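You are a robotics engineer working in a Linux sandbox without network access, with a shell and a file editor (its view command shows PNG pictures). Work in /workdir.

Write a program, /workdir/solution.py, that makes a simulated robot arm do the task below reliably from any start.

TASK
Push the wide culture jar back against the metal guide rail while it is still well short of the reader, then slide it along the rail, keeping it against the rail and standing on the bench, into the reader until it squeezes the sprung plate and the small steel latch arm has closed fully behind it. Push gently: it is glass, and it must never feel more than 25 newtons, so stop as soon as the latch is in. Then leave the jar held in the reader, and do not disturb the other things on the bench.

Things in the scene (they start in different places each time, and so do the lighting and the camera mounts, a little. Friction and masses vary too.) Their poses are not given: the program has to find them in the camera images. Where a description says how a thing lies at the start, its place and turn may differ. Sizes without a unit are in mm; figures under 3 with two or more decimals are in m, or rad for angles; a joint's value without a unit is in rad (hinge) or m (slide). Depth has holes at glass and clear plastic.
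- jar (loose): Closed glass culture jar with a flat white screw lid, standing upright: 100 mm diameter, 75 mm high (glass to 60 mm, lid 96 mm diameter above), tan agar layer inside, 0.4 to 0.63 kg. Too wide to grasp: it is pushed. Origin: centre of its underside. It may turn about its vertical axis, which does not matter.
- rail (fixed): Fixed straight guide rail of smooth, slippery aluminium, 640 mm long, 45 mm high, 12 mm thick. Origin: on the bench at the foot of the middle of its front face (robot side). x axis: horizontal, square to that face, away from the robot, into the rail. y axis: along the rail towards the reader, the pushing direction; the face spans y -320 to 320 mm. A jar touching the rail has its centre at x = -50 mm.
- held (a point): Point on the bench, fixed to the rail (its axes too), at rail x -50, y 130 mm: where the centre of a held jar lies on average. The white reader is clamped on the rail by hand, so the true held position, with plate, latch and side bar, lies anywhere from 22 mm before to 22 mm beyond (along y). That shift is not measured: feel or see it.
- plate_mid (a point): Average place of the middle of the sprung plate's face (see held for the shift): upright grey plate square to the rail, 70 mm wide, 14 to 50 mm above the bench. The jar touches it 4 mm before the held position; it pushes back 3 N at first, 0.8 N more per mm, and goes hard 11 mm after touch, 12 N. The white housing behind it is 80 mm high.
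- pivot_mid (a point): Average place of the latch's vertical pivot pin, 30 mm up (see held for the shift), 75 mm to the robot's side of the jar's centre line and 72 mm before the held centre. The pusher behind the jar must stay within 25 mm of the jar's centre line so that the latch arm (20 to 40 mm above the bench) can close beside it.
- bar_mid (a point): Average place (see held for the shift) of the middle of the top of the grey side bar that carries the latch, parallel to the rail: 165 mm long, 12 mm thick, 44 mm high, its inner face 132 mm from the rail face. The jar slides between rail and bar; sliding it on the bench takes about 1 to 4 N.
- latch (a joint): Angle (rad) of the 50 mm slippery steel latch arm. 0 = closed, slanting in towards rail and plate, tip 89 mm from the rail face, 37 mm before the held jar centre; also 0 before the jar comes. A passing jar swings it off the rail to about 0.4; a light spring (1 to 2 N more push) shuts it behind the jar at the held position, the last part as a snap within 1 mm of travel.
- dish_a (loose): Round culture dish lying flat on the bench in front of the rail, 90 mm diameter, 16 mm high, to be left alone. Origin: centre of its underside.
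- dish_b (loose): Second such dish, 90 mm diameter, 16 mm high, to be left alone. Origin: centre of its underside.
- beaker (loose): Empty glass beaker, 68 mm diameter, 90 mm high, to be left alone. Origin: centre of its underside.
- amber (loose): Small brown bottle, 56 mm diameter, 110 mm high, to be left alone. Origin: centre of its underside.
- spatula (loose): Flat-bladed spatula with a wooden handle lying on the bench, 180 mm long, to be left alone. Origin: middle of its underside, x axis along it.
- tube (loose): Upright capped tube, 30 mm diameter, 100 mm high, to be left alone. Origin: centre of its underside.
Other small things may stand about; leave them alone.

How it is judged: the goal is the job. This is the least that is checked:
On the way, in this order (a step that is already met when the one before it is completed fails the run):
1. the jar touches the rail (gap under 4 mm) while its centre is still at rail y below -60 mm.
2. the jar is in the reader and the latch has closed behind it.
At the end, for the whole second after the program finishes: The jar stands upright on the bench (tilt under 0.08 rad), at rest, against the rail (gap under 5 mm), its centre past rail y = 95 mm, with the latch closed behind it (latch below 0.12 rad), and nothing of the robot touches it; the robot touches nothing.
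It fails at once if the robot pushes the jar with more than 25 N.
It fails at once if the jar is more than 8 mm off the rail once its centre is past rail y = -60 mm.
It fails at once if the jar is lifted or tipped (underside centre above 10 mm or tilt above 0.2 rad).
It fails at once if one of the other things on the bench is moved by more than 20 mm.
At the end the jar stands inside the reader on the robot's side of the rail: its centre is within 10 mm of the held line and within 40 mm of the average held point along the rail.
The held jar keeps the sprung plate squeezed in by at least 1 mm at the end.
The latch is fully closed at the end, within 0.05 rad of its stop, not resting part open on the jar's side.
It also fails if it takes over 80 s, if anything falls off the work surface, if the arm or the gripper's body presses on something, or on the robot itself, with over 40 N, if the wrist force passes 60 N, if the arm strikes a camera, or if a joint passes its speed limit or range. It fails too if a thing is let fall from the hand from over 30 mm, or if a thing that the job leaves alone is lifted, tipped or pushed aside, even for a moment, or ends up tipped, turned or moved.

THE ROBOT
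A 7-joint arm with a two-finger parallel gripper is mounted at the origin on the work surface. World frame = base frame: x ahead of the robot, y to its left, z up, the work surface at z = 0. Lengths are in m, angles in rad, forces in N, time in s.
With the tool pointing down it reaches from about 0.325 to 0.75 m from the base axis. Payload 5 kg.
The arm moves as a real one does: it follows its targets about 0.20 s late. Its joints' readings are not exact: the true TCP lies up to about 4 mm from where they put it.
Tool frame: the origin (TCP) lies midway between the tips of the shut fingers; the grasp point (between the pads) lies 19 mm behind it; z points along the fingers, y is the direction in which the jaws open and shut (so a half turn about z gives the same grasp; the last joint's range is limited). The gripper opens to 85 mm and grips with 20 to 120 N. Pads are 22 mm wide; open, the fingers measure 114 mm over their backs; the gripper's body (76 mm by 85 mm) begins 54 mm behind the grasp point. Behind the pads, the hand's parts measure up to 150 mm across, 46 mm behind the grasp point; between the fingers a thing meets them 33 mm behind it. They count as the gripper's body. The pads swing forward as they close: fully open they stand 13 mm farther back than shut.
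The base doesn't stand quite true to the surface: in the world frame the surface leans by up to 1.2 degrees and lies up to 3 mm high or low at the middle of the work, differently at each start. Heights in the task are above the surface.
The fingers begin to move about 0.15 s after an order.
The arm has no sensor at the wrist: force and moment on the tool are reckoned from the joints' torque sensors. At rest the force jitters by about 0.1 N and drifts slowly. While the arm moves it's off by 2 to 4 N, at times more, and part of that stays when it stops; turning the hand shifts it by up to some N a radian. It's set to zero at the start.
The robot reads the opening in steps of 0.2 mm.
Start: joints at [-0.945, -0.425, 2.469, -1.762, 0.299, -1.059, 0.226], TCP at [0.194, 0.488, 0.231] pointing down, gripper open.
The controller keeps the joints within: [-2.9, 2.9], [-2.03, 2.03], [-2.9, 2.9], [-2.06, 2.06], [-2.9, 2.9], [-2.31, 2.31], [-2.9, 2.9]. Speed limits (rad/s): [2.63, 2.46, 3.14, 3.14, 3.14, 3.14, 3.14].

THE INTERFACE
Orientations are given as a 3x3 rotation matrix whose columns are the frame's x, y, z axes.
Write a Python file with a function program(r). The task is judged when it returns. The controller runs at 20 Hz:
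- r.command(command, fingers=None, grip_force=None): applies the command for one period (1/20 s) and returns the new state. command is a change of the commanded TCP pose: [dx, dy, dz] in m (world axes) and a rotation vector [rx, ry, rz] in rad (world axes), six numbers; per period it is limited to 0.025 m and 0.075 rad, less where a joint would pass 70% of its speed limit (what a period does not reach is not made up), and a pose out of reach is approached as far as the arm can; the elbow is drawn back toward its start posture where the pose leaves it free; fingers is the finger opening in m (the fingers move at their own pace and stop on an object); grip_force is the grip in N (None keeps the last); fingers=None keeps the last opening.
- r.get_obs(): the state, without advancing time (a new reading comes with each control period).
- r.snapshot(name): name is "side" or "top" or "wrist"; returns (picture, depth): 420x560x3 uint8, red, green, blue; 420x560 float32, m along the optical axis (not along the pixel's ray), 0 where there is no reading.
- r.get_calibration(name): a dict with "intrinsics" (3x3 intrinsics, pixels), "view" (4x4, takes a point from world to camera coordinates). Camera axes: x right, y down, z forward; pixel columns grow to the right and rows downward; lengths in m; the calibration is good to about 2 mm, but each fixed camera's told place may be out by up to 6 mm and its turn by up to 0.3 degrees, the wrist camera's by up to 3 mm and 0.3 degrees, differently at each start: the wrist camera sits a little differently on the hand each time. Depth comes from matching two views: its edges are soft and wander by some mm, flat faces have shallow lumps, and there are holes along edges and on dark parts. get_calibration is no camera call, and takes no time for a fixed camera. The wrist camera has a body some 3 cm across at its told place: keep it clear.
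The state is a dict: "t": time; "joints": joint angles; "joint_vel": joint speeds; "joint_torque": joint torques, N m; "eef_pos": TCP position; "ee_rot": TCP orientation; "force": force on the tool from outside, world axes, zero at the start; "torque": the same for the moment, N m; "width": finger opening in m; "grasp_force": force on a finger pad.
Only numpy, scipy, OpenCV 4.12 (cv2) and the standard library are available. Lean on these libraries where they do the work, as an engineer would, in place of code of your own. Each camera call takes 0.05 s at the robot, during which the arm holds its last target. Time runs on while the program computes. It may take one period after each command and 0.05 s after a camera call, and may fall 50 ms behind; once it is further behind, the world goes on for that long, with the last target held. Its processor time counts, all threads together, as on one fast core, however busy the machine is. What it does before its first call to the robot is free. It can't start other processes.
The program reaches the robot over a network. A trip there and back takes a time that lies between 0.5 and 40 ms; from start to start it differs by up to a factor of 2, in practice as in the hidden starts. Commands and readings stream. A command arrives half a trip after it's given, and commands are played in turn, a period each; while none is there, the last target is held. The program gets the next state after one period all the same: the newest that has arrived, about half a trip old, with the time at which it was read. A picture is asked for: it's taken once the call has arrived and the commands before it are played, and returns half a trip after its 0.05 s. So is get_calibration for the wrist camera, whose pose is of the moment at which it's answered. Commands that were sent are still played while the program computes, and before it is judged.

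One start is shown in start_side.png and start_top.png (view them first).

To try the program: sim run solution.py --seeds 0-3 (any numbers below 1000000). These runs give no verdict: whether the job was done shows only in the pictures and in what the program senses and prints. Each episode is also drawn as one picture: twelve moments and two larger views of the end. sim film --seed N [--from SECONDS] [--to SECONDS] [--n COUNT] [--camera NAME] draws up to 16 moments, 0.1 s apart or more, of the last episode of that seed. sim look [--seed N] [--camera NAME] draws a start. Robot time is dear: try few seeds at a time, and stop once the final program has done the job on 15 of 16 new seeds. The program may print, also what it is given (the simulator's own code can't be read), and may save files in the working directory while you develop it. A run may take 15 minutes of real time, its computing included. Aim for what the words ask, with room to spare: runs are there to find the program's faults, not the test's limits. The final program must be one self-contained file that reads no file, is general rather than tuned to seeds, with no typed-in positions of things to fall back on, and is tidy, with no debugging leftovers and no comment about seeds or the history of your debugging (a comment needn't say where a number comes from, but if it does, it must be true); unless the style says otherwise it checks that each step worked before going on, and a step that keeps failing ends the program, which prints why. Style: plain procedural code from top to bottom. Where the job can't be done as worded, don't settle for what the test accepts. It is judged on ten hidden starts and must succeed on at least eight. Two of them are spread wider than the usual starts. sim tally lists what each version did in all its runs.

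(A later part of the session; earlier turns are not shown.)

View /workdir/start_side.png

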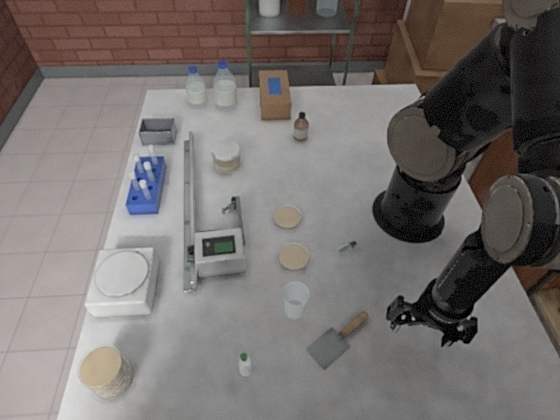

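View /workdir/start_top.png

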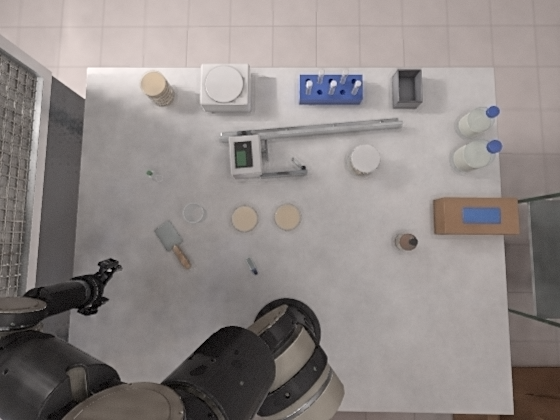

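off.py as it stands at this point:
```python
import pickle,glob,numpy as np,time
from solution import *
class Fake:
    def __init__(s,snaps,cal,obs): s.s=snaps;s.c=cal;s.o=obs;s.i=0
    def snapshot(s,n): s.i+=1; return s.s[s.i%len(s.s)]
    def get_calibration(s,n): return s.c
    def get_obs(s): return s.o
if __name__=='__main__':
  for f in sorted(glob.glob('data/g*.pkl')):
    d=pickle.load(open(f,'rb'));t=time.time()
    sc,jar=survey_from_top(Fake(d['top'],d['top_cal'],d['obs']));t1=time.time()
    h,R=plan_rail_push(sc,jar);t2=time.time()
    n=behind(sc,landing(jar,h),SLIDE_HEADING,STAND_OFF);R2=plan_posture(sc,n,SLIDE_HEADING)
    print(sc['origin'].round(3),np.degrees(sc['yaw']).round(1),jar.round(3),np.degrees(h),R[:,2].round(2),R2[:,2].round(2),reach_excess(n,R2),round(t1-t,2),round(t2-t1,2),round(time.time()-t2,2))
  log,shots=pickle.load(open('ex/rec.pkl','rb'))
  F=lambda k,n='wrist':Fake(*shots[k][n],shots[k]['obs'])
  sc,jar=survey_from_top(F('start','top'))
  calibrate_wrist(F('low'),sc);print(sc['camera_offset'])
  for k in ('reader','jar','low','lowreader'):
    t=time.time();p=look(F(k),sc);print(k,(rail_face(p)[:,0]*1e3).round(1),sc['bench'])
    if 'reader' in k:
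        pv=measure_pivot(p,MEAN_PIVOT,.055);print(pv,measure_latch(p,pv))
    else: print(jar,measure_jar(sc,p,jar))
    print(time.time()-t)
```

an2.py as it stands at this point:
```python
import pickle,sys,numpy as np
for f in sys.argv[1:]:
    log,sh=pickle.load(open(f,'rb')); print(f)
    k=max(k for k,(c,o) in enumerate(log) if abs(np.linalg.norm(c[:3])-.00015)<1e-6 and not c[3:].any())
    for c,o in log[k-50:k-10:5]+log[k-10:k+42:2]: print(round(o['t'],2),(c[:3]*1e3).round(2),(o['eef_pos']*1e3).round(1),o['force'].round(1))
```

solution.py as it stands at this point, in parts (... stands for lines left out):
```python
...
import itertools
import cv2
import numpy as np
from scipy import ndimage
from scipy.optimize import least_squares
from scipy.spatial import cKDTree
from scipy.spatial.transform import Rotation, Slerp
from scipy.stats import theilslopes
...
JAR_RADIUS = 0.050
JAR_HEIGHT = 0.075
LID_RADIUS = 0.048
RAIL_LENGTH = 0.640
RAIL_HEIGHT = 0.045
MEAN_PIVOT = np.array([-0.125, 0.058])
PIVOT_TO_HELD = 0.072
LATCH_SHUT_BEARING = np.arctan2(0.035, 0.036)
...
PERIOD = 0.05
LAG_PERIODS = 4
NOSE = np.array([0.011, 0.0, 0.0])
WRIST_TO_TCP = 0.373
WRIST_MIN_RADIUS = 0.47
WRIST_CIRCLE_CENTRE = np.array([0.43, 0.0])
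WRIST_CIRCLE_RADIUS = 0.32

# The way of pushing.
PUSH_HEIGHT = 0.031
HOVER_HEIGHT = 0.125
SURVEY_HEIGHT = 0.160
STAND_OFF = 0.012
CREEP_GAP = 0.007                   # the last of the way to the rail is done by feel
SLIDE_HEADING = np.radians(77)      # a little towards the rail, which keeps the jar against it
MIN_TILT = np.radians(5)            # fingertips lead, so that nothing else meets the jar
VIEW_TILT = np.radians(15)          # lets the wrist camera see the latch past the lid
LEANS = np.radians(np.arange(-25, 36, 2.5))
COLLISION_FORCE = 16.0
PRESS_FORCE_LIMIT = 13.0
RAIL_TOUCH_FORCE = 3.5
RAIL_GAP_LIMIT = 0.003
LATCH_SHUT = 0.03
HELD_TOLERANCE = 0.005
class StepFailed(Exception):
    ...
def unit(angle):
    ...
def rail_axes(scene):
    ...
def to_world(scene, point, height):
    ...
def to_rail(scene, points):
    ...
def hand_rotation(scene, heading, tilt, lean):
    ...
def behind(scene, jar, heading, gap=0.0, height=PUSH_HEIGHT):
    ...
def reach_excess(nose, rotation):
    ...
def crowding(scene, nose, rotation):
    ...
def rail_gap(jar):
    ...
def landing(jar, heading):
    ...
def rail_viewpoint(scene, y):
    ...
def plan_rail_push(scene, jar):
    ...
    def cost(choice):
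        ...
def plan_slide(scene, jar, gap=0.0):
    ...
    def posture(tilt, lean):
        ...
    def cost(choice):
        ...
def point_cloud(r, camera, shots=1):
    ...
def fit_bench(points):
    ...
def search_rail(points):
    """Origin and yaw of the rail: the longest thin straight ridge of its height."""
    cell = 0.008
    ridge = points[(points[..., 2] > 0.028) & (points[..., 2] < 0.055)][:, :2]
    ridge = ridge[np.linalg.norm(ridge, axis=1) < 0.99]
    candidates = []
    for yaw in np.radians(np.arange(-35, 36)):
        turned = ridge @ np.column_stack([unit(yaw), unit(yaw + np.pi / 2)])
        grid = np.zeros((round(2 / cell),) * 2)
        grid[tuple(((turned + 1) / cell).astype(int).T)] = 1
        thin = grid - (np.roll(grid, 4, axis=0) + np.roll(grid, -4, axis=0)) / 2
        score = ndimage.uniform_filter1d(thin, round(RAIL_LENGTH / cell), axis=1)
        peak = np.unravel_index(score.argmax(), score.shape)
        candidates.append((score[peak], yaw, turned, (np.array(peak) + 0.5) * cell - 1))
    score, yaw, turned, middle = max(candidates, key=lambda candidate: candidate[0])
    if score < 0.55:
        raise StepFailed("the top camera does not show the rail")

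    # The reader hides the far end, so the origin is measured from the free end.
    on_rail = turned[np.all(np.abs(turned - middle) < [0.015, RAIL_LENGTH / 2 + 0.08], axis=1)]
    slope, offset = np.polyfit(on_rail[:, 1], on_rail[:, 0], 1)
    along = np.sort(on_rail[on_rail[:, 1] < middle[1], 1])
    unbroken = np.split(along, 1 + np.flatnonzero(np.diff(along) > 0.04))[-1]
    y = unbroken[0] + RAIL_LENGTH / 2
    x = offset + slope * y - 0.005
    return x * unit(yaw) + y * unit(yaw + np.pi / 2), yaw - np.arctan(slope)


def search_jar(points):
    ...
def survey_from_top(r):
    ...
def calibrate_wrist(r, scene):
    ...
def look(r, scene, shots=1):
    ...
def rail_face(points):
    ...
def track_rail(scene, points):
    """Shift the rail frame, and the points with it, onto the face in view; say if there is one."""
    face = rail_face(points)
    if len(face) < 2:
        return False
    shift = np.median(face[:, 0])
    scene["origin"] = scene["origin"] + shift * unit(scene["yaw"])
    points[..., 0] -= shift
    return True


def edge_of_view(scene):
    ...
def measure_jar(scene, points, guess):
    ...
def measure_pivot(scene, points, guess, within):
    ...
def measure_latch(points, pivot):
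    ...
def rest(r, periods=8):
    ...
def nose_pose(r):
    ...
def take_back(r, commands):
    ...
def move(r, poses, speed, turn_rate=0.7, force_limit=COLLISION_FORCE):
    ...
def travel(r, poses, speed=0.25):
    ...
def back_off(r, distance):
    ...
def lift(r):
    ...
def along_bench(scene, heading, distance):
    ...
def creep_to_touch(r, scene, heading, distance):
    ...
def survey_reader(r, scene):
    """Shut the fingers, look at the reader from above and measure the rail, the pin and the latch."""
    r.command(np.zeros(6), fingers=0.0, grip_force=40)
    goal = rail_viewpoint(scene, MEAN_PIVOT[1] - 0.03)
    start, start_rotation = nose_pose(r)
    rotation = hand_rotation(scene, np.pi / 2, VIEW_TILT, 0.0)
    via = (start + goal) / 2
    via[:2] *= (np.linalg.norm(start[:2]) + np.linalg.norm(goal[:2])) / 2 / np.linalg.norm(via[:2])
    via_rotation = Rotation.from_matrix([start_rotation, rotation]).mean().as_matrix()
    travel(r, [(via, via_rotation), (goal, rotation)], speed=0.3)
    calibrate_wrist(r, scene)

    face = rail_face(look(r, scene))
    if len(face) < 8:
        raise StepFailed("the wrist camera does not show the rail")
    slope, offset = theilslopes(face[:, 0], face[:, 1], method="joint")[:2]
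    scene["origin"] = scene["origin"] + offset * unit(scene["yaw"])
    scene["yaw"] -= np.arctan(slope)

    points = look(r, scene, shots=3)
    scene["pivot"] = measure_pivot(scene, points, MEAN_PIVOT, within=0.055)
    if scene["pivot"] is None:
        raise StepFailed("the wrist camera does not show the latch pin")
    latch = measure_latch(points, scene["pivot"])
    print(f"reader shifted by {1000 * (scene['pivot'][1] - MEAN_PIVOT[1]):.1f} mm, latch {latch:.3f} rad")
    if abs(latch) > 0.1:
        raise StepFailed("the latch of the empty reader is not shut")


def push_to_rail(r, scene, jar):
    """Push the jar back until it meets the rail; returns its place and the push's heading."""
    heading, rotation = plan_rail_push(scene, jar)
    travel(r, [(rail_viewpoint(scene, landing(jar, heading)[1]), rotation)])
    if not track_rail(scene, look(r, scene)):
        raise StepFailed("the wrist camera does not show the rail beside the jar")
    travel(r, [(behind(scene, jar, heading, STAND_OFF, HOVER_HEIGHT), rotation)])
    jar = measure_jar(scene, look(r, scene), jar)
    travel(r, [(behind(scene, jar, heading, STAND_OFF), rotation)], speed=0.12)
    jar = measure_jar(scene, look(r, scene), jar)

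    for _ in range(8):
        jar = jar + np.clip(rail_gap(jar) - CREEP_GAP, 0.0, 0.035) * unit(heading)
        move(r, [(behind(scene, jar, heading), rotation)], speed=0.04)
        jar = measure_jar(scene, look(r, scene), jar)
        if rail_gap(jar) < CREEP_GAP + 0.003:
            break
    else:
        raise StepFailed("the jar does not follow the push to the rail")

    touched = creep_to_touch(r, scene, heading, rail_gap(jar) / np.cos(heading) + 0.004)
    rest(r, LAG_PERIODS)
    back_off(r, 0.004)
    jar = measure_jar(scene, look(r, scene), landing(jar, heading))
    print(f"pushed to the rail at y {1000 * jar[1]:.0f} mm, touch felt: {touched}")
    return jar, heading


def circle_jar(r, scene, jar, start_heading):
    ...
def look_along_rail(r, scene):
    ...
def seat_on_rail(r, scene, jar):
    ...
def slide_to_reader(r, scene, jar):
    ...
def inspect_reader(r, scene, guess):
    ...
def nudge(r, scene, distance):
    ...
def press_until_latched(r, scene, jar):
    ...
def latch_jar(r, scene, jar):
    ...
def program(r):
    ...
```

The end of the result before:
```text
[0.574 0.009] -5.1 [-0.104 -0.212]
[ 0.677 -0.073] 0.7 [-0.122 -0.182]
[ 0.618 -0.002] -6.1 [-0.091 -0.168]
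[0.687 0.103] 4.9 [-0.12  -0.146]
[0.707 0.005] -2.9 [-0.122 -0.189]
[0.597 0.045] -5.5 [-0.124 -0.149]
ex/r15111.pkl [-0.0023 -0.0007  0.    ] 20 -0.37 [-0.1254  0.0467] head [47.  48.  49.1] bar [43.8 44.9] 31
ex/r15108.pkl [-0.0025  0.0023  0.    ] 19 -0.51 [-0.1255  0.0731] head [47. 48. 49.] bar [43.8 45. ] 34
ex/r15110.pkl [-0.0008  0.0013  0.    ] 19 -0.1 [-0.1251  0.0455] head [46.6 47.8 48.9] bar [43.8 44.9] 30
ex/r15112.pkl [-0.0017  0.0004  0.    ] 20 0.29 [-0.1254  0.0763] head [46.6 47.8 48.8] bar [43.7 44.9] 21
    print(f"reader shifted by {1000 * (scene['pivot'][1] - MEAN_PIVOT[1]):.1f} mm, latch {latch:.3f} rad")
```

```bash
cd /workdir; python3 - <<'E'
s=open('solution.py').read()
def rep(a,b):
    global s
    assert s.count(a)==1,a
    s=s.replace(a,b)
rep("y = unbroken[0] + RAIL","y = np.percentile(unbroken, 1) + RAIL")
rep("""    print(f"reader shifted by {1000 * (scene['pivot'][1] - MEAN_PIVOT[1]):.1f} mm, latch {latch:.3f} rad")""","""    print(f"latch pin at y {1000 * scene['pivot'][1]:.0f} mm, latch {latch:.3f} rad")""")
open('solution.py','w').write(s)
E
sim run solution.py --seeds 100-103 | grep -v 'slid to'
```

```text
seed 100: ran (46.79 s, 0.51 s of it while the program computed)
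  peaks (forces smoothed over 0.04 s; joint_speed as a share of its limit): {'wrist_N': 8.89, 'joint_speed': 0.35}
  printed:
    latch pin at y 83 mm, latch -0.024 rad
    pushed to the rail at y -147 mm, touch felt: True
    gap to the rail -0.3 mm
      -21.3 mm past held, latch 0.332 rad, force up 0.5 N
      -13.5 mm past held, latch 0.304 rad, force up 3.5 N
      -6.6 mm past held, latch 0.239 rad, force up 3.2 N
      -3.7 mm past held, latch 0.185 rad, force up 3.0 N
      -2.1 mm past held, latch 0.151 rad, force up 3.0 N
      -0.8 mm past held, latch 0.100 rad, force up 1.8 N
      -0.1 mm past held, latch 0.000 rad, force up 3.1 N
    let go: -0.6 mm past held, latch -0.017 rad, gap -0.5 mm
    done: the jar is held in the reader
seed 101: ran (43.09 s, 0.65 s of it while the program computed)
  peaks (forces smoothed over 0.04 s; joint_speed as a share of its limit): {'wrist_N': 9.66, 'joint_speed': 0.36}
  printed:
    latch pin at y 46 mm, latch -0.039 rad
    pushed to the rail at y -148 mm, touch felt: True
    gap to the rail 0.7 mm
      -21.2 mm past held, latch 0.314 rad, force up 0.8 N
      -13.5 mm past held, latch 0.278 rad, force up 3.0 N
      -6.7 mm past held, latch 0.204 rad, force up 1.5 N
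      -4.0 mm past held, latch 0.159 rad, force up 3.7 N
      -1.9 mm past held, latch 0.089 rad, force up 3.8 N
      -0.8 mm past held, latch 0.028 rad, force up 3.3 N
    let go: -0.5 mm past held, latch -0.034 rad, gap 0.7 mm
    done: the jar is held in the reader
seed 102: ran (45.59 s, 0.64 s of it while the program computed)
  peaks (forces smoothed over 0.04 s; joint_speed as a share of its limit): {'wrist_N': 8.83, 'joint_speed': 0.35}
  printed:
    latch pin at y 57 mm, latch 0.004 rad
    pushed to the rail at y -151 mm, touch felt: True
    gap to the rail 0.2 mm
      -20.7 mm past held, latch 0.327 rad, force up 0.6 N
      -12.7 mm past held, latch 0.286 rad, force up 1.9 N
      -6.4 mm past held, latch 0.222 rad, force up 2.6 N
      -3.9 mm past held, latch 0.171 rad, force up 3.8 N
      -1.7 mm past held, latch 0.101 rad, force up 5.2 N
      -0.6 mm past held, latch 0.034 rad, force up 2.9 N
      -0.3 mm past held, latch -0.011 rad, force up 6.6 N
    let go: -0.9 mm past held, latch -0.026 rad, gap 0.1 mm
    done: the jar is held in the reader
seed 103: ran (49.15 s, 0.37 s of it while the program computed)
  peaks (forces smoothed over 0.04 s; joint_speed as a share of its limit): {'wrist_N': 11.44, 'joint_speed': 0.36}
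  printed:
    latch pin at y 60 mm, latch -0.034 rad
    pushed to the rail at y -216 mm, touch felt: True
    gap to the rail 0.3 mm
      -21.7 mm past held, latch 0.322 rad, force up 2.3 N
      -13.8 mm past held, latch 0.288 rad, force up 2.3 N
      -6.7 mm past held, latch 0.215 rad, force up 1.8 N
      -4.1 mm past held, latch 0.163 rad, force up 2.8 N
      -2.0 mm past held, latch 0.095 rad, force up 4.4 N
      -1.2 mm past held, latch 0.048 rad, force up 6.0 N
      -0.6 mm past held, latch -0.018 rad, force up 8.3 N
    let go: -0.8 mm past held, latch -0.028 rad, gap 0.2 mm
    done: the jar is held in the reader
seed 100 drawn, picture: /workdir/pics/film_21_100.png
seed 101 drawn, picture: /workdir/pics/film_21_101.png
seed 102 drawn, picture: /workdir/pics/film_21_102.png
seed 103 drawn, picture: /workdir/pics/film_21_103.png
4 run
```

```bash
cd /workdir; sim run solution.py --seeds 104-109 > o1.txt; grep -v 'slid to\|force up\|printed' o1.txt; grep 'slid to' o1.txt | awk '{print $7}' | sort -n | sed -n '1p;$p'
```

```text
seed 104: ran (43.64 s, 0.49 s of it while the program computed)
  peaks (forces smoothed over 0.04 s; joint_speed as a share of its limit): {'wrist_N': 9.85, 'joint_speed': 0.34}
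    latch pin at y 44 mm, latch -0.009 rad
    pushed to the rail at y -157 mm, touch felt: True
    gap to the rail -0.6 mm
    let go: -1.2 mm past held, latch -0.017 rad, gap -0.5 mm
    done: the jar is held in the reader
seed 105: ran (45.85 s, 0.42 s of it while the program computed)
  peaks (forces smoothed over 0.04 s; joint_speed as a share of its limit): {'wrist_N': 10.18, 'joint_speed': 0.35}
    latch pin at y 39 mm, latch -0.008 rad
    pushed to the rail at y -149 mm, touch felt: True
    gap to the rail -0.4 mm
    let go: -0.7 mm past held, latch -0.018 rad, gap -0.7 mm
    done: the jar is held in the reader
seed 106: ran (49.53 s, 0.41 s of it while the program computed)
  peaks (forces smoothed over 0.04 s; joint_speed as a share of its limit): {'wrist_N': 11.89, 'joint_speed': 0.35}
    latch pin at y 72 mm, latch -0.013 rad
    pushed to the rail at y -206 mm, touch felt: True
    gap to the rail 0.2 mm
    let go: -0.9 mm past held, latch -0.015 rad, gap 0.3 mm
    done: the jar is held in the reader
seed 107: ran (46.03 s, 0.15 s of it while the program computed)
  peaks (forces smoothed over 0.04 s; joint_speed as a share of its limit): {'wrist_N': 9.59, 'joint_speed': 0.36}
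    latch pin at y 59 mm, latch -0.032 rad
    pushed to the rail at y -172 mm, touch felt: True
    gap to the rail -0.2 mm
    let go: -0.9 mm past held, latch -0.030 rad, gap -0.2 mm
    done: the jar is held in the reader
seed 108: ran (46.13 s, 0.51 s of it while the program computed)
  peaks (forces smoothed over 0.04 s; joint_speed as a share of its limit): {'wrist_N': 8.51, 'joint_speed': 0.37}
    latch pin at y 47 mm, latch -0.011 rad
    pushed to the rail at y -142 mm, touch felt: True
    gap to the rail 0.6 mm
    let go: -1.0 mm past held, latch -0.030 rad, gap 0.6 mm
    done: the jar is held in the reader
seed 109: ran (49.19 s, 0.67 s of it while the program computed)
  peaks (forces smoothed over 0.04 s; joint_speed as a share of its limit): {'wrist_N': 7.82, 'joint_speed': 0.47}
    latch pin at y 70 mm, latch -0.041 rad
    pushed to the rail at y -208 mm, touch felt: True
    gap to the rail 3.0 mm
    let go: -0.4 mm past held, latch -0.037 rad, gap 0.4 mm
    done: the jar is held in the reader
seed 104 drawn, picture: /workdir/pics/film_27_104.png
seed 105 drawn, picture: /workdir/pics/film_27_105.png
seed 106 drawn, picture: /workdir/pics/film_27_106.png
seed 107 drawn, picture: /workdir/pics/film_27_107.png
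seed 108 drawn, picture: /workdir/pics/film_27_108.png
seed 109 drawn, picture: /workdir/pics/film_27_109.png
6 run
-0.7
1.1
```

```bash
cd /workdir; grep -A18 '^seed 109: ran' o1.txt | head -9; rm ex/r[0-9]*; cat solution.py tail.py > dbg.py; sim run dbg.py --seeds 109 | head -8; cat > an2.py <<'E'
import pickle,sys,numpy as np
from solution import *
from off import Fake
for f in sys.argv[1:]:
    log,sh=pickle.load(open(f,'rb')); print(f)
    ks=[k for k,(c,o) in enumerate(log) if abs(np.linalg.norm(c[:3])-.00015)<1e-6 and not c[3:].any()]
    k0=[k for k in ks if k+1 in ks][0];k=[k for k in ks if k-1 in ks][-1]
    for c,o in log[k0-2:k+34:2]: print(round(o['t'],2),(c[:3]*1e3).round(2),(o['eef_pos']*1e3).round(1),o['force'].round(1),o['joints'].round(2))
E
python3 an2.py ex/r[0-9]*
```

View /workdir/pics/film_27_109.png

```text
seed 109: ran (49.19 s, 0.67 s of it while the program computed)
  peaks (forces smoothed over 0.04 s; joint_speed as a share of its limit): {'wrist_N': 7.82, 'joint_speed': 0.47}
  printed:
    latch pin at y 70 mm, latch -0.041 rad
    pushed to the rail at y -208 mm, touch felt: True
    gap to the rail 3.0 mm
    slid to y -143 mm, gap 1.1 mm
    slid to y -76 mm, gap 0.6 mm
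    slid to y -10 mm, gap 0.6 mm
seed 109: ran (49.38 s, 0.73 s of it while the program computed)
  peaks (forces smoothed over 0.04 s; joint_speed as a share of its limit): {'wrist_N': 9.05, 'joint_speed': 0.46}
  printed:
    latch pin at y 70 mm, latch -0.041 rad
    pushed to the rail at y -208 mm, touch felt: True
    gap to the rail 2.9 mm
    slid to y -143 mm, gap 1.0 mm
    slid to y -76 mm, gap 0.6 mm
ex/r8490.pkl
18.39 [0. 0. 0.] [ 476.4 -302.9   39.3] [-2.8 -1.2  0.4] [-2.84 -0.94  2.44 -1.78  0.95 -0.7  -0.88]
18.68 [ 0.15 -0.01  0.  ] [ 476.8 -302.8   39.6] [-3.7 -0.7 -0.3] [-2.84 -0.93  2.44 -1.78  0.95 -0.7  -0.88]
18.77 [ 0.15 -0.01  0.  ] [ 476.8 -302.9   39.6] [-3.5 -0.7 -0.3] [-2.84 -0.93  2.44 -1.78  0.95 -0.7  -0.88]
18.88 [ 0.15 -0.01  0.  ] [ 477.1 -302.8   39.7] [-3.  -0.7 -0.1] [-2.84 -0.93  2.44 -1.78  0.95 -0.7  -0.88]
18.98 [ 0.15 -0.01  0.  ] [ 477.4 -302.8   39.9] [-2.4 -0.6  0.2] [-2.84 -0.93  2.44 -1.78  0.94 -0.7  -0.87]
19.07 [ 0.15 -0.01  0.  ] [ 477.8 -302.8   40. ] [-2.1 -0.2 -0.1] [-2.84 -0.93  2.44 -1.78  0.94 -0.7  -0.87]
19.18 [ 0.15 -0.01  0.  ] [ 478.1 -302.8   40. ] [-1.3 -0.3  0.5] [-2.84 -0.93  2.44 -1.77  0.94 -0.7  -0.87]
19.27 [ 0.15 -0.01  0.  ] [ 478.2 -302.9   39.8] [-1.3 -0.9  2.1] [-2.84 -0.94  2.44 -1.77  0.94 -0.7  -0.87]
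19.38 [ 0.15 -0.01  0.  ] [ 478.4 -303.    39.7] [-1.7 -1.3  2.5] [-2.84 -0.94  2.44 -1.77  0.94 -0.7  -0.87]
19.48 [ 0.15 -0.01  0.  ] [ 478.7 -303.    39.7] [-2.1 -0.9  2.3] [-2.84 -0.94  2.44 -1.77  0.94 -0.7  -0.87]
19.57 [ 0.15 -0.01  0.  ] [ 479.  -303.    39.7] [-2.4 -0.6  1.6] [-2.84 -0.94  2.44 -1.77  0.94 -0.71 -0.87]
19.68 [ 0.15 -0.01  0.  ] [ 479.3 -303.    39.7] [-2.8 -0.4  1. ] [-2.84 -0.94  2.44 -1.77  0.94 -0.71 -0.87]
19.77 [ 0.15 -0.01  0.  ] [ 479.6 -303.    39.7] [-3.2 -0.2  0.8] [-2.84 -0.94  2.44 -1.77  0.94 -0.71 -0.87]
19.88 [ 0.15 -0.01  0.  ] [ 479.9 -303.    39.7] [-3.1  0.3  0.6] [-2.84 -0.94  2.44 -1.77  0.94 -0.71 -0.87]
19.98 [ 0.15 -0.01  0.  ] [ 480.2 -303.    39.7] [-3.3  0.6  0.6] [-2.84 -0.94  2.44 -1.77  0.94 -0.71 -0.87]
20.07 [ 0.15 -0.01  0.  ] [ 480.5 -303.    39.7] [-3.6  0.5  1.1] [-2.84 -0.94  2.44 -1.77  0.94 -0.71 -0.87]
20.18 [ 0.15 -0.01  0.  ] [ 480.8 -303.    39.7] [-3.8  0.9  1.3] [-2.84 -0.94  2.44 -1.77  0.94 -0.71 -0.87]
20.27 [ 0.15 -0.01  0.  ] [ 481.1 -303.    39.7] [-4.1  0.5  1.2] [-2.84 -0.94  2.44 -1.76  0.94 -0.71 -0.87]
20.38 [ 0.15 -0.01  0.  ] [ 481.4 -303.    39.7] [-4.5  1.   1.1] [-2.84 -0.94  2.44 -1.76  0.94 -0.71 -0.87]
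20.48 [ 0.15 -0.01  0.  ] [ 481.7 -303.    39.7] [-4.5  0.9  1.2] [-2.84 -0.94  2.44 -1.76  0.94 -0.71 -0.87]
20.57 [ 0.15 -0.01  0.  ] [ 482.  -303.1   39.7] [-4.3  1.2  1.5] [-2.84 -0.94  2.44 -1.76  0.94 -0.71 -0.87]
20.68 [ 0.15 -0.01  0.  ] [ 482.3 -303.1   39.7] [-3.6  1.4  1.3] [-2.84 -0.94  2.44 -1.76  0.94 -0.71 -0.87]
20.77 [ 0.15 -0.01  0.  ] [ 482.6 -303.1   39.7] [-4.   1.6  1.7] [-2.84 -0.94  2.44 -1.76  0.94 -0.71 -0.87]
20.88 [ 0.15 -0.01  0.  ] [ 482.7 -303.1   39.7] [-6.   2.2  2.5] [-2.84 -0.94  2.44 -1.76  0.94 -0.71 -0.86]
20.98 [-0.6   0.02 -0.  ] [ 482.8 -303.1   39.6] [-8.9  2.4  4.2] [-2.84 -0.94  2.44 -1.76  0.94 -0.71 -0.86]
21.07 [0. 0. 0.] [ 482.8 -303.1   39.6] [-10.1   2.7   6.2] [-2.84 -0.94  2.44 -1.76  0.94 -0.71 -0.86]
21.18 [0. 0. 0.] [ 482.8 -303.1   39.6] [-9.7  2.8  6.6] [-2.84 -0.94  2.44 -1.76  0.94 -0.71 -0.86]
21.27 [-0.35  0.01  0.  ] [ 482.8 -303.1   39.6] [-9.7  3.   6.7] [-2.84 -0.94  2.44 -1.76  0.94 -0.71 -0.86]
21.38 [-0.65  0.03  0.  ] [ 482.8 -303.1   39.6] [-9.9  2.8  6.6] [-2.84 -0.94  2.44 -1.76  0.94 -0.71 -0.86]
21.48 [-0.65  0.03  0.  ] [ 482.6 -303.1   39.6] [-4.3  1.7  1.7] [-2.84 -0.94  2.44 -1.76  0.94 -0.71 -0.86]
21.57 [-0.35  0.01  0.  ] [ 481.8 -303.7   39.6] [-0.7  1.   0.2] [-2.84 -0.94  2.44 -1.76  0.94 -0.71 -0.87]
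21.68 [0. 0. 0.] [ 480.5 -303.6   39.7] [-1.3  0.3 -0.1] [-2.84 -0.94  2.44 -1.77  0.94 -0.71 -0.87]
21.77 [0. 0. 0.] [ 479.8 -303.2   39.9] [-1.   0.5 -0.6] [-2.84 -0.94  2.44 -1.77  0.94 -0.71 -0.87]
21.88 [0. 0. 0.] [ 479.7 -303.    40.1] [-0.7  0.7 -0.6] [-2.84 -0.94  2.44 -1.77  0.94 -0.71 -0.87]
21.98 [0. 0. 0.] [ 479.5 -303.    40. ] [-0.4 -0.1 -0.6] [-2.84 -0.94  2.44 -1.77  0.94 -0.71 -0.87]
22.22 [-0.08  0.   -0.  ] [ 479.3 -303.    39.9] [-0.3 -0.8 -1.1] [-2.84 -0.94  2.44 -1.77  0.94 -0.71 -0.87]
22.32 [-0.41  0.02 -0.01] [ 479.3 -303.    39.8] [-0.5 -0.9 -1. ] [-2.84 -0.94  2.44 -1.77  0.94 -0.71 -0.87]
22.42 [-0.73  0.04 -0.02] [ 479.  -303.    39.7] [ 0.  -0.7 -0.7] [-2.84 -0.94  2.44 -1.77  0.94 -0.71 -0.87]
22.52 [-1.04  0.06 -0.03] [ 478.2 -303.    39.4] [ 1.1 -0.8  0. ] [-2.84 -0.94  2.44 -1.77  0.94 -0.7  -0.87]
22.62 [-1.34  0.08 -0.04] [ 476.7 -303.1   39.1] [ 0.9 -0.9 -0.2] [-2.84 -0.94  2.44 -1.78  0.95 -0.7  -0.88]
22.72 [-1.62  0.09 -0.05] [ 475.  -302.9   39.1] [ 0.7 -0.1  0.3] [-2.84 -0.93  2.44 -1.78  0.95 -0.7  -0.88]
```

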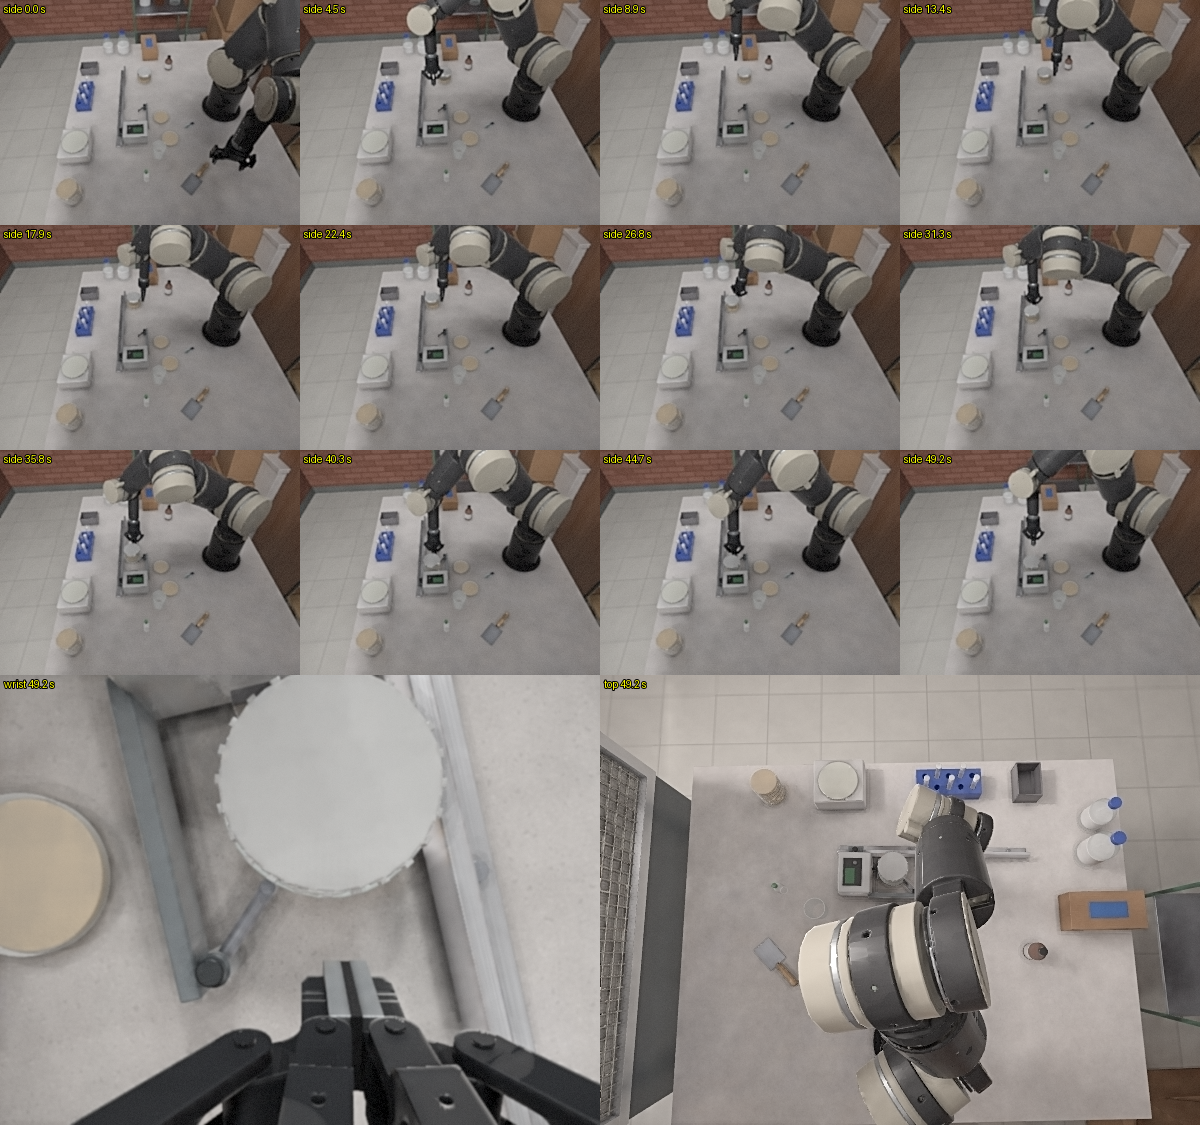

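```bash
cd /workdir; cat > rep2.py <<'E'
import pickle,sys,glob,numpy as np,cv2
from solution import *
from off import Fake
log,sh=pickle.load(open(glob.glob('ex/r[0-9]*')[0],'rb'))
F=lambda k:Fake([(None,sh[k][2]/2e4)],sh[k][3],sh[k][4])
sc,jar=survey_from_top(F(0)); calibrate_wrist(F(1),sc)
face=rail_face(look(F(2),sc)); sl,of=theilslopes(face[:,0],face[:,1],method='joint')[:2]; sc['origin']=sc['origin']+of*unit(sc['yaw']);sc['yaw']-=np.arctan(sl)
ims=[]
for k in range(4,15):
    p=look(F(k),sc); f=rail_face(p); n=to_rail(sc,nose_pose(F(k))[0]); R=sh[k][4]['ee_rot']
    try: j=measure_jar(sc,p,n[:2]+.055*(R[:2,0]@rail_axes(sc)))
    except StepFailed: j=np.zeros(2)
    print(k,round(sh[k][4]['t'],1),(n*1e3).round(1),R[:,2].round(2),'jar',(j*1e3).round(1),'face',(f[:,0]*1e3).round(1)[:14], (f[:,1]*1e3).round()[[0,-1]] if len(f) else '')
    if k in (9,10,11,12):
        H=cv2.applyColorMap(np.clip(np.nan_to_num(p[...,2])/.09*255,0,255).astype('u1'),cv2.COLORMAP_TURBO); ims.append(np.vstack([cv2.imdecode(sh[k][1],1),H]))
cv2.imwrite('a.png',np.hstack(ims))
E
python3 rep2.py
```

View /workdir/a.png

```text
4 9.6 [ -69.4 -219.7  161. ] [ 0.09 -0.   -1.  ] jar [0. 0.] face [3.1 3.6 3.5 3.6 3.1 3.2 3.1 3.1 3.2 2.5 2.6 2.7 3.1 3.5] [-310.  -60.]
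5 11.1 [-193.2 -220.5  124.4] [ 0.08 -0.   -1.  ] jar [-131.5 -213.3] face [] 
6 13.0 [-193.  -212.8   31.7] [ 0.09 -0.   -1.  ] jar [-132.5 -213.4] face [] 
7 15.5 [-147.9 -213.5   30.6] [ 0.09 -0.   -1.  ] jar [ -98.7 -213.3] face [] 
8 17.5 [-113.7 -213.2   31. ] [ 0.09 -0.   -1.  ] jar [ -64.6 -213. ] face [] 
9 18.6 [-104.4 -213.    30.6] [ 0.09 -0.   -1.  ] jar [ -55.3 -212.8] face [] 
10 22.2 [-101.7 -213.    31.2] [ 0.09 -0.   -1.  ] jar [ -49.4 -212.8] face [] 
11 25.4 [ -85.4 -263.1   30.9] [ 0.35 -0.17 -0.92] jar [ -49.2 -213.9] face [2.2] [-281. -281.]
12 28.4 [ -64.1 -194.6   31.1] [ 0.15  0.03 -0.99] jar [ -48.9 -147.1] face [1.5 1.7 1.7 3.8] [-220. -191.]
13 31.2 [ -59.2 -129.4   30.9] [ 0.05  0.17 -0.98] jar [-49.4 -80.4] face [ 1.2  1.1  1.2  1.2  1.7  4.9 10. ] [-160. -102.]
14 34.0 [-60.2 -63.4  30.5] [ 0.07  0.25 -0.97] jar [-49.7 -14.9] face [0.6 0.9 1.  0.9 1.7 5.7 9.6] [-90. -32.]
```

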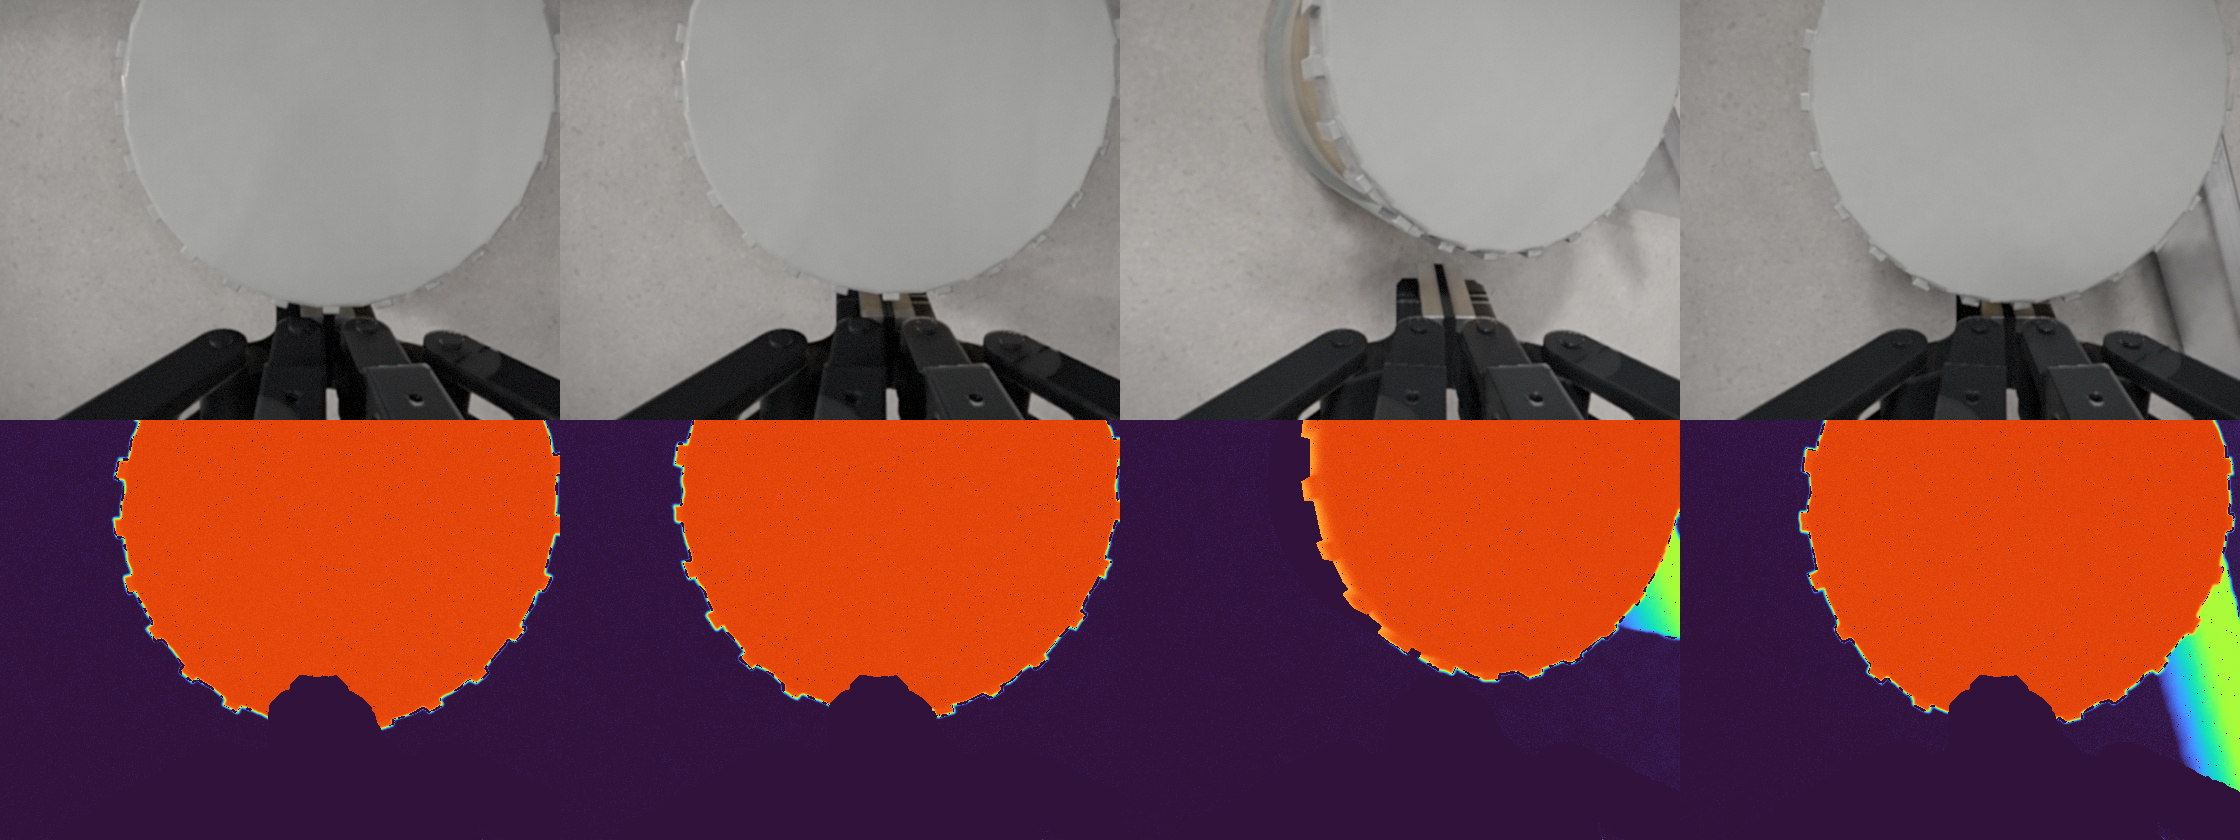

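```bash
cd /workdir; python3 - <<'E'
s=open('solution.py').read()
def rep(a,b):
    global s
    assert s.count(a)==1,a
    s=s.replace(a,b)
rep("CREEP_GAP = 0.007","CREEP_GAP = 0.009")
rep("    shift = np.median(face[:, 0])\n","    shift = np.percentile(face[:, 0], 30)       # where the lid hides the edge, it reads too far\n")
rep('''    print(f"pushed to the rail at y {1000 * jar[1]:.0f} mm, touch felt: {touched}")
''','''    print(f"pushed to y {1000 * jar[1]:.0f} mm, gap {1000 * rail_gap(jar):.1f} mm, touch: {touched}")
    if touched and abs(rail_gap(jar)) < 0.005:  # the touch places the rail better than the camera
        scene["origin"] = scene["origin"] - rail_gap(jar) * unit(scene["yaw"])
        jar = np.array([-JAR_RADIUS, jar[1]])
''')
open('solution.py','w').write(s)
E
sim run solution.py --seeds 200-207 > o2.txt; grep -v 'slid to\|force up\|printed\|drawn' o2.txt; grep 'slid to' o2.txt | awk '{print $7}' | sort -n | sed -n '1p;$p'
```

```text
seed 200: ran (45.81 s, 0.28 s of it while the program computed)
  peaks (forces smoothed over 0.04 s; joint_speed as a share of its limit): {'wrist_N': 14.34, 'joint_speed': 0.33}
    latch pin at y 59 mm, latch -0.044 rad
    pushed to y -170 mm, gap 2.9 mm, touch: True
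    gap to the rail 0.3 mm
    let go: -0.8 mm past held, latch -0.032 rad, gap 0.3 mm
    done: the jar is held in the reader
seed 201: ran (47.88 s, 0.42 s of it while the program computed)
  peaks (forces smoothed over 0.04 s; joint_speed as a share of its limit): {'wrist_N': 6.87, 'joint_speed': 0.37}
    latch pin at y 56 mm, latch -0.017 rad
    pushed to y -227 mm, gap 1.1 mm, touch: True
    gap to the rail 0.1 mm
    let go: -1.0 mm past held, latch -0.030 rad, gap 0.2 mm
    done: the jar is held in the reader
seed 202: ran (46.43 s, 0.48 s of it while the program computed)
  peaks (forces smoothed over 0.04 s; joint_speed as a share of its limit): {'wrist_N': 10.14, 'joint_speed': 0.37}
    latch pin at y 43 mm, latch -0.029 rad
    pushed to y -182 mm, gap 1.3 mm, touch: True
    gap to the rail -0.0 mm
    let go: -0.8 mm past held, latch -0.024 rad, gap -0.1 mm
    done: the jar is held in the reader
seed 203: ran (43.52 s, 0.42 s of it while the program computed)
  peaks (forces smoothed over 0.04 s; joint_speed as a share of its limit): {'wrist_N': 10.24, 'joint_speed': 0.34}
    latch pin at y 37 mm, latch -0.034 rad
    pushed to y -184 mm, gap 1.0 mm, touch: True
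    gap to the rail -0.6 mm
    let go: -0.6 mm past held, latch -0.028 rad, gap -0.7 mm
    done: the jar is held in the reader
seed 204: ran (49.51 s, 0.74 s of it while the program computed)
  peaks (forces smoothed over 0.04 s; joint_speed as a share of its limit): {'wrist_N': 10.61, 'joint_speed': 0.47}
    latch pin at y 37 mm, latch -0.024 rad
    pushed to y -225 mm, gap 0.6 mm, touch: True
    gap to the rail -0.1 mm
    let go: -0.7 mm past held, latch -0.029 rad, gap -0.0 mm
    done: the jar is held in the reader
seed 205: ran (49.72 s, 0.49 s of it while the program computed)
  peaks (forces smoothed over 0.04 s; joint_speed as a share of its limit): {'wrist_N': 15.43, 'joint_speed': 0.34}
    latch pin at y 48 mm, latch -0.014 rad
    pushed to y -191 mm, gap 0.4 mm, touch: True
    gap to the rail 0.2 mm
    let go: -1.2 mm past held, latch -0.038 rad, gap 0.1 mm
    done: the jar is held in the reader
seed 206: ran (47.87 s, 0.68 s of it while the program computed)
  peaks (forces smoothed over 0.04 s; joint_speed as a share of its limit): {'wrist_N': 8.81, 'joint_speed': 0.37}
    latch pin at y 73 mm, latch -0.038 rad
    pushed to y -141 mm, gap 1.7 mm, touch: True
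    gap to the rail 0.3 mm
    let go: -0.4 mm past held, latch -0.030 rad, gap 0.4 mm
    done: the jar is held in the reader
seed 207: ran (46.46 s, 0.63 s of it while the program computed)
  peaks (forces smoothed over 0.04 s; joint_speed as a share of its limit): {'wrist_N': 11.04, 'joint_speed': 0.36}
    latch pin at y 68 mm, latch 0.010 rad
    pushed to y -150 mm, gap 0.6 mm, touch: True
    gap to the rail -1.2 mm
    let go: -0.7 mm past held, latch -0.016 rad, gap -1.0 mm
    done: the jar is held in the reader
8 run
-1.0
0.5
```

```bash
cd /workdir; sim run solution.py --seeds 208-215 > o3.txt; grep -v 'slid to\|force up\|printed\|drawn' o3.txt; grep 'slid to' o3.txt | awk '{print $7}' | sort -n | sed -n '1p;$p'; sim tally
python3 -c "
import cv2,glob,numpy as np
I=[]
for s in range(200,216):
    a=cv2.resize(cv2.imread(glob.glob('pics/film_*_%d.png'%s)[0])[675:,:600],(400,300));cv2.putText(a,str(s),(5,40),0,.8,(0,0,255),2);I.append(a)
cv2.imwrite('a.png',np.vstack([np.hstack(I[k:k+4]) for k in range(0,16,4)]))"
```

View /workdir/a.png

```text
seed 208: ran (45.78 s, 0.26 s of it while the program computed)
  peaks (forces smoothed over 0.04 s; joint_speed as a share of its limit): {'wrist_N': 8.29, 'joint_speed': 0.37}
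    latch pin at y 70 mm, latch -0.019 rad
    pushed to y -153 mm, gap 1.5 mm, touch: True
    gap to the rail -0.2 mm
    let go: -1.3 mm past held, latch -0.028 rad, gap -0.4 mm
    done: the jar is held in the reader
seed 209: ran (44.53 s, 0.26 s of it while the program computed)
  peaks (forces smoothed over 0.04 s; joint_speed as a share of its limit): {'wrist_N': 8.67, 'joint_speed': 0.36}
    latch pin at y 43 mm, latch -0.004 rad
    pushed to y -154 mm, gap 0.9 mm, touch: True
    gap to the rail -0.5 mm
    let go: -0.7 mm past held, latch -0.025 rad, gap -0.8 mm
    done: the jar is held in the reader
seed 210: ran (46.31 s, 0.46 s of it while the program computed)
  peaks (forces smoothed over 0.04 s; joint_speed as a share of its limit): {'wrist_N': 12.5, 'joint_speed': 0.34}
    latch pin at y 43 mm, latch -0.024 rad
    pushed to y -185 mm, gap 1.7 mm, touch: True
    gap to the rail -0.2 mm
    let go: -0.7 mm past held, latch -0.028 rad, gap -0.2 mm
    done: the jar is held in the reader
seed 211: ran (43.28 s, 0.27 s of it while the program computed)
  peaks (forces smoothed over 0.04 s; joint_speed as a share of its limit): {'wrist_N': 11.34, 'joint_speed': 0.36}
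    latch pin at y 48 mm, latch -0.013 rad
    pushed to y -141 mm, gap 0.8 mm, touch: True
    gap to the rail -0.3 mm
    let go: -0.9 mm past held, latch -0.018 rad, gap -0.5 mm
    done: the jar is held in the reader
seed 212: ran (46.39 s, 0.36 s of it while the program computed)
  peaks (forces smoothed over 0.04 s; joint_speed as a share of its limit): {'wrist_N': 7.93, 'joint_speed': 0.36}
    latch pin at y 42 mm, latch -0.049 rad
    pushed to y -132 mm, gap 0.9 mm, touch: True
    gap to the rail 0.6 mm
    let go: -0.4 mm past held, latch -0.043 rad, gap 0.6 mm
    done: the jar is held in the reader
seed 213: ran (43.4 s, 0.55 s of it while the program computed)
  peaks (forces smoothed over 0.04 s; joint_speed as a share of its limit): {'wrist_N': 12.71, 'joint_speed': 0.33}
    latch pin at y 45 mm, latch -0.034 rad
    pushed to y -148 mm, gap 2.6 mm, touch: True
    gap to the rail 0.1 mm
    let go: -1.1 mm past held, latch -0.027 rad, gap 0.0 mm
    done: the jar is held in the reader
seed 214: ran (44.22 s, 0.12 s of it while the program computed)
  peaks (forces smoothed over 0.04 s; joint_speed as a share of its limit): {'wrist_N': 10.44, 'joint_speed': 0.37}
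    latch pin at y 55 mm, latch -0.032 rad
    pushed to y -137 mm, gap 1.3 mm, touch: True
    gap to the rail 0.1 mm
    let go: -1.1 mm past held, latch -0.013 rad, gap 0.1 mm
    done: the jar is held in the reader
seed 215: ran (49.31 s, 0.42 s of it while the program computed)
  peaks (forces smoothed over 0.04 s; joint_speed as a share of its limit): {'wrist_N': 8.76, 'joint_speed': 0.36}
    latch pin at y 51 mm, latch -0.025 rad
    pushed to y -193 mm, gap 0.1 mm, touch: True
    gap to the rail -1.1 mm
    let go: 0.0 mm past held, latch 0.001 rad, gap -0.8 mm
    done: the jar is held in the reader
8 run
-1.0
0.6
version 1, grab.py: 6 runs, on seeds 0-5; peak wrist force 0 N, highest fall 0 mm, largest shift of a thing to be left alone 0 mm
version 2, ex1.py: 1 runs, on seeds 5; peak wrist force 2 N, highest fall 0 mm, largest shift of a thing to be left alone 0 mm
version 3, dbg.py: 2 runs, on seeds 4-5; peak wrist force 13 N, highest fall 0 mm, largest shift of a thing to be left alone 0 mm
version 4, dbg.py: 4 runs, on seeds 0-3; peak wrist force 13 N, highest fall 0 mm, largest shift of a thing to be left alone 0 mm
version 5, dbg.py: 4 runs, on seeds 0-1,3,8; peak wrist force 13 N, highest fall 0 mm, largest shift of a thing to be left alone 0 mm
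version 6, solution.py: 10 runs, on seeds 100-109; peak wrist force 12 N, highest fall 0 mm, largest shift of a thing to be left alone 0 mm
version 7, dbg.py: 1 runs, on seeds 109; peak wrist force 9 N, highest fall 0 mm, largest shift of a thing to be left alone 0 mm
version 8, solution.py as it stands: 16 runs, on seeds 200-215; peak wrist force 15 N, highest fall 0 mm, largest shift of a thing to be left alone 0 mm
```

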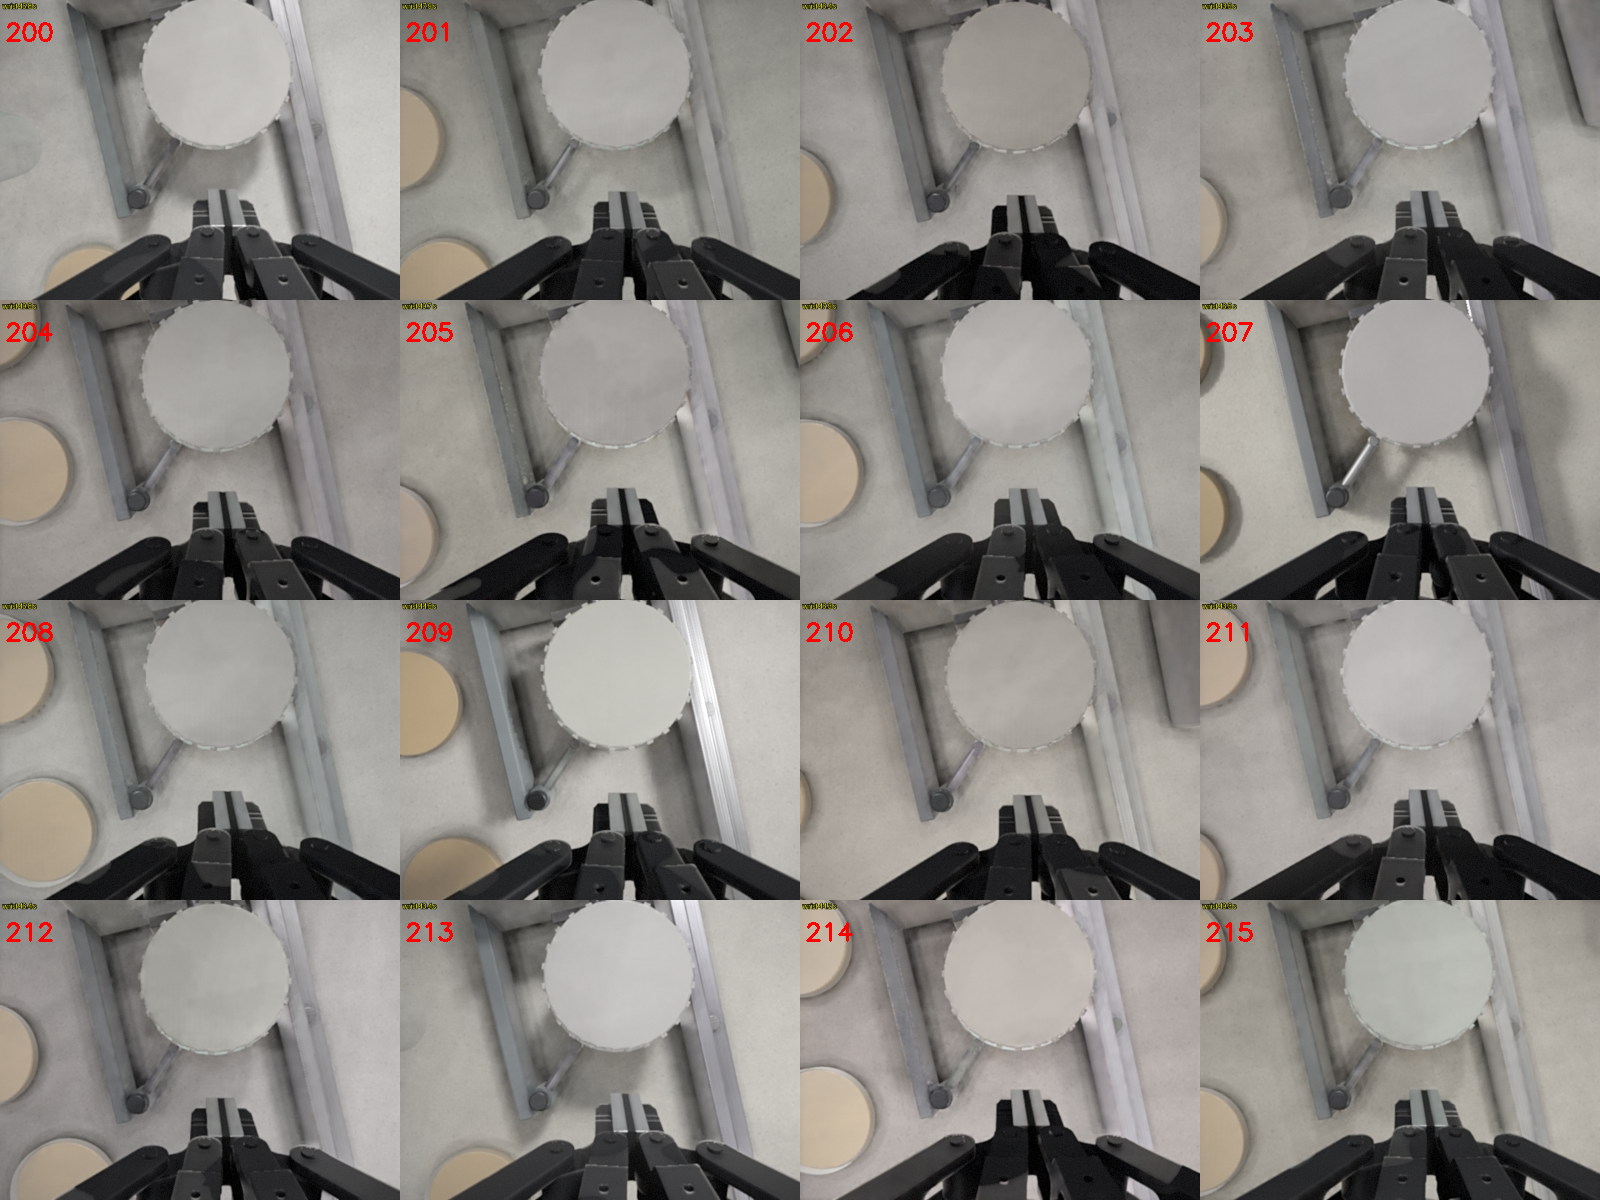

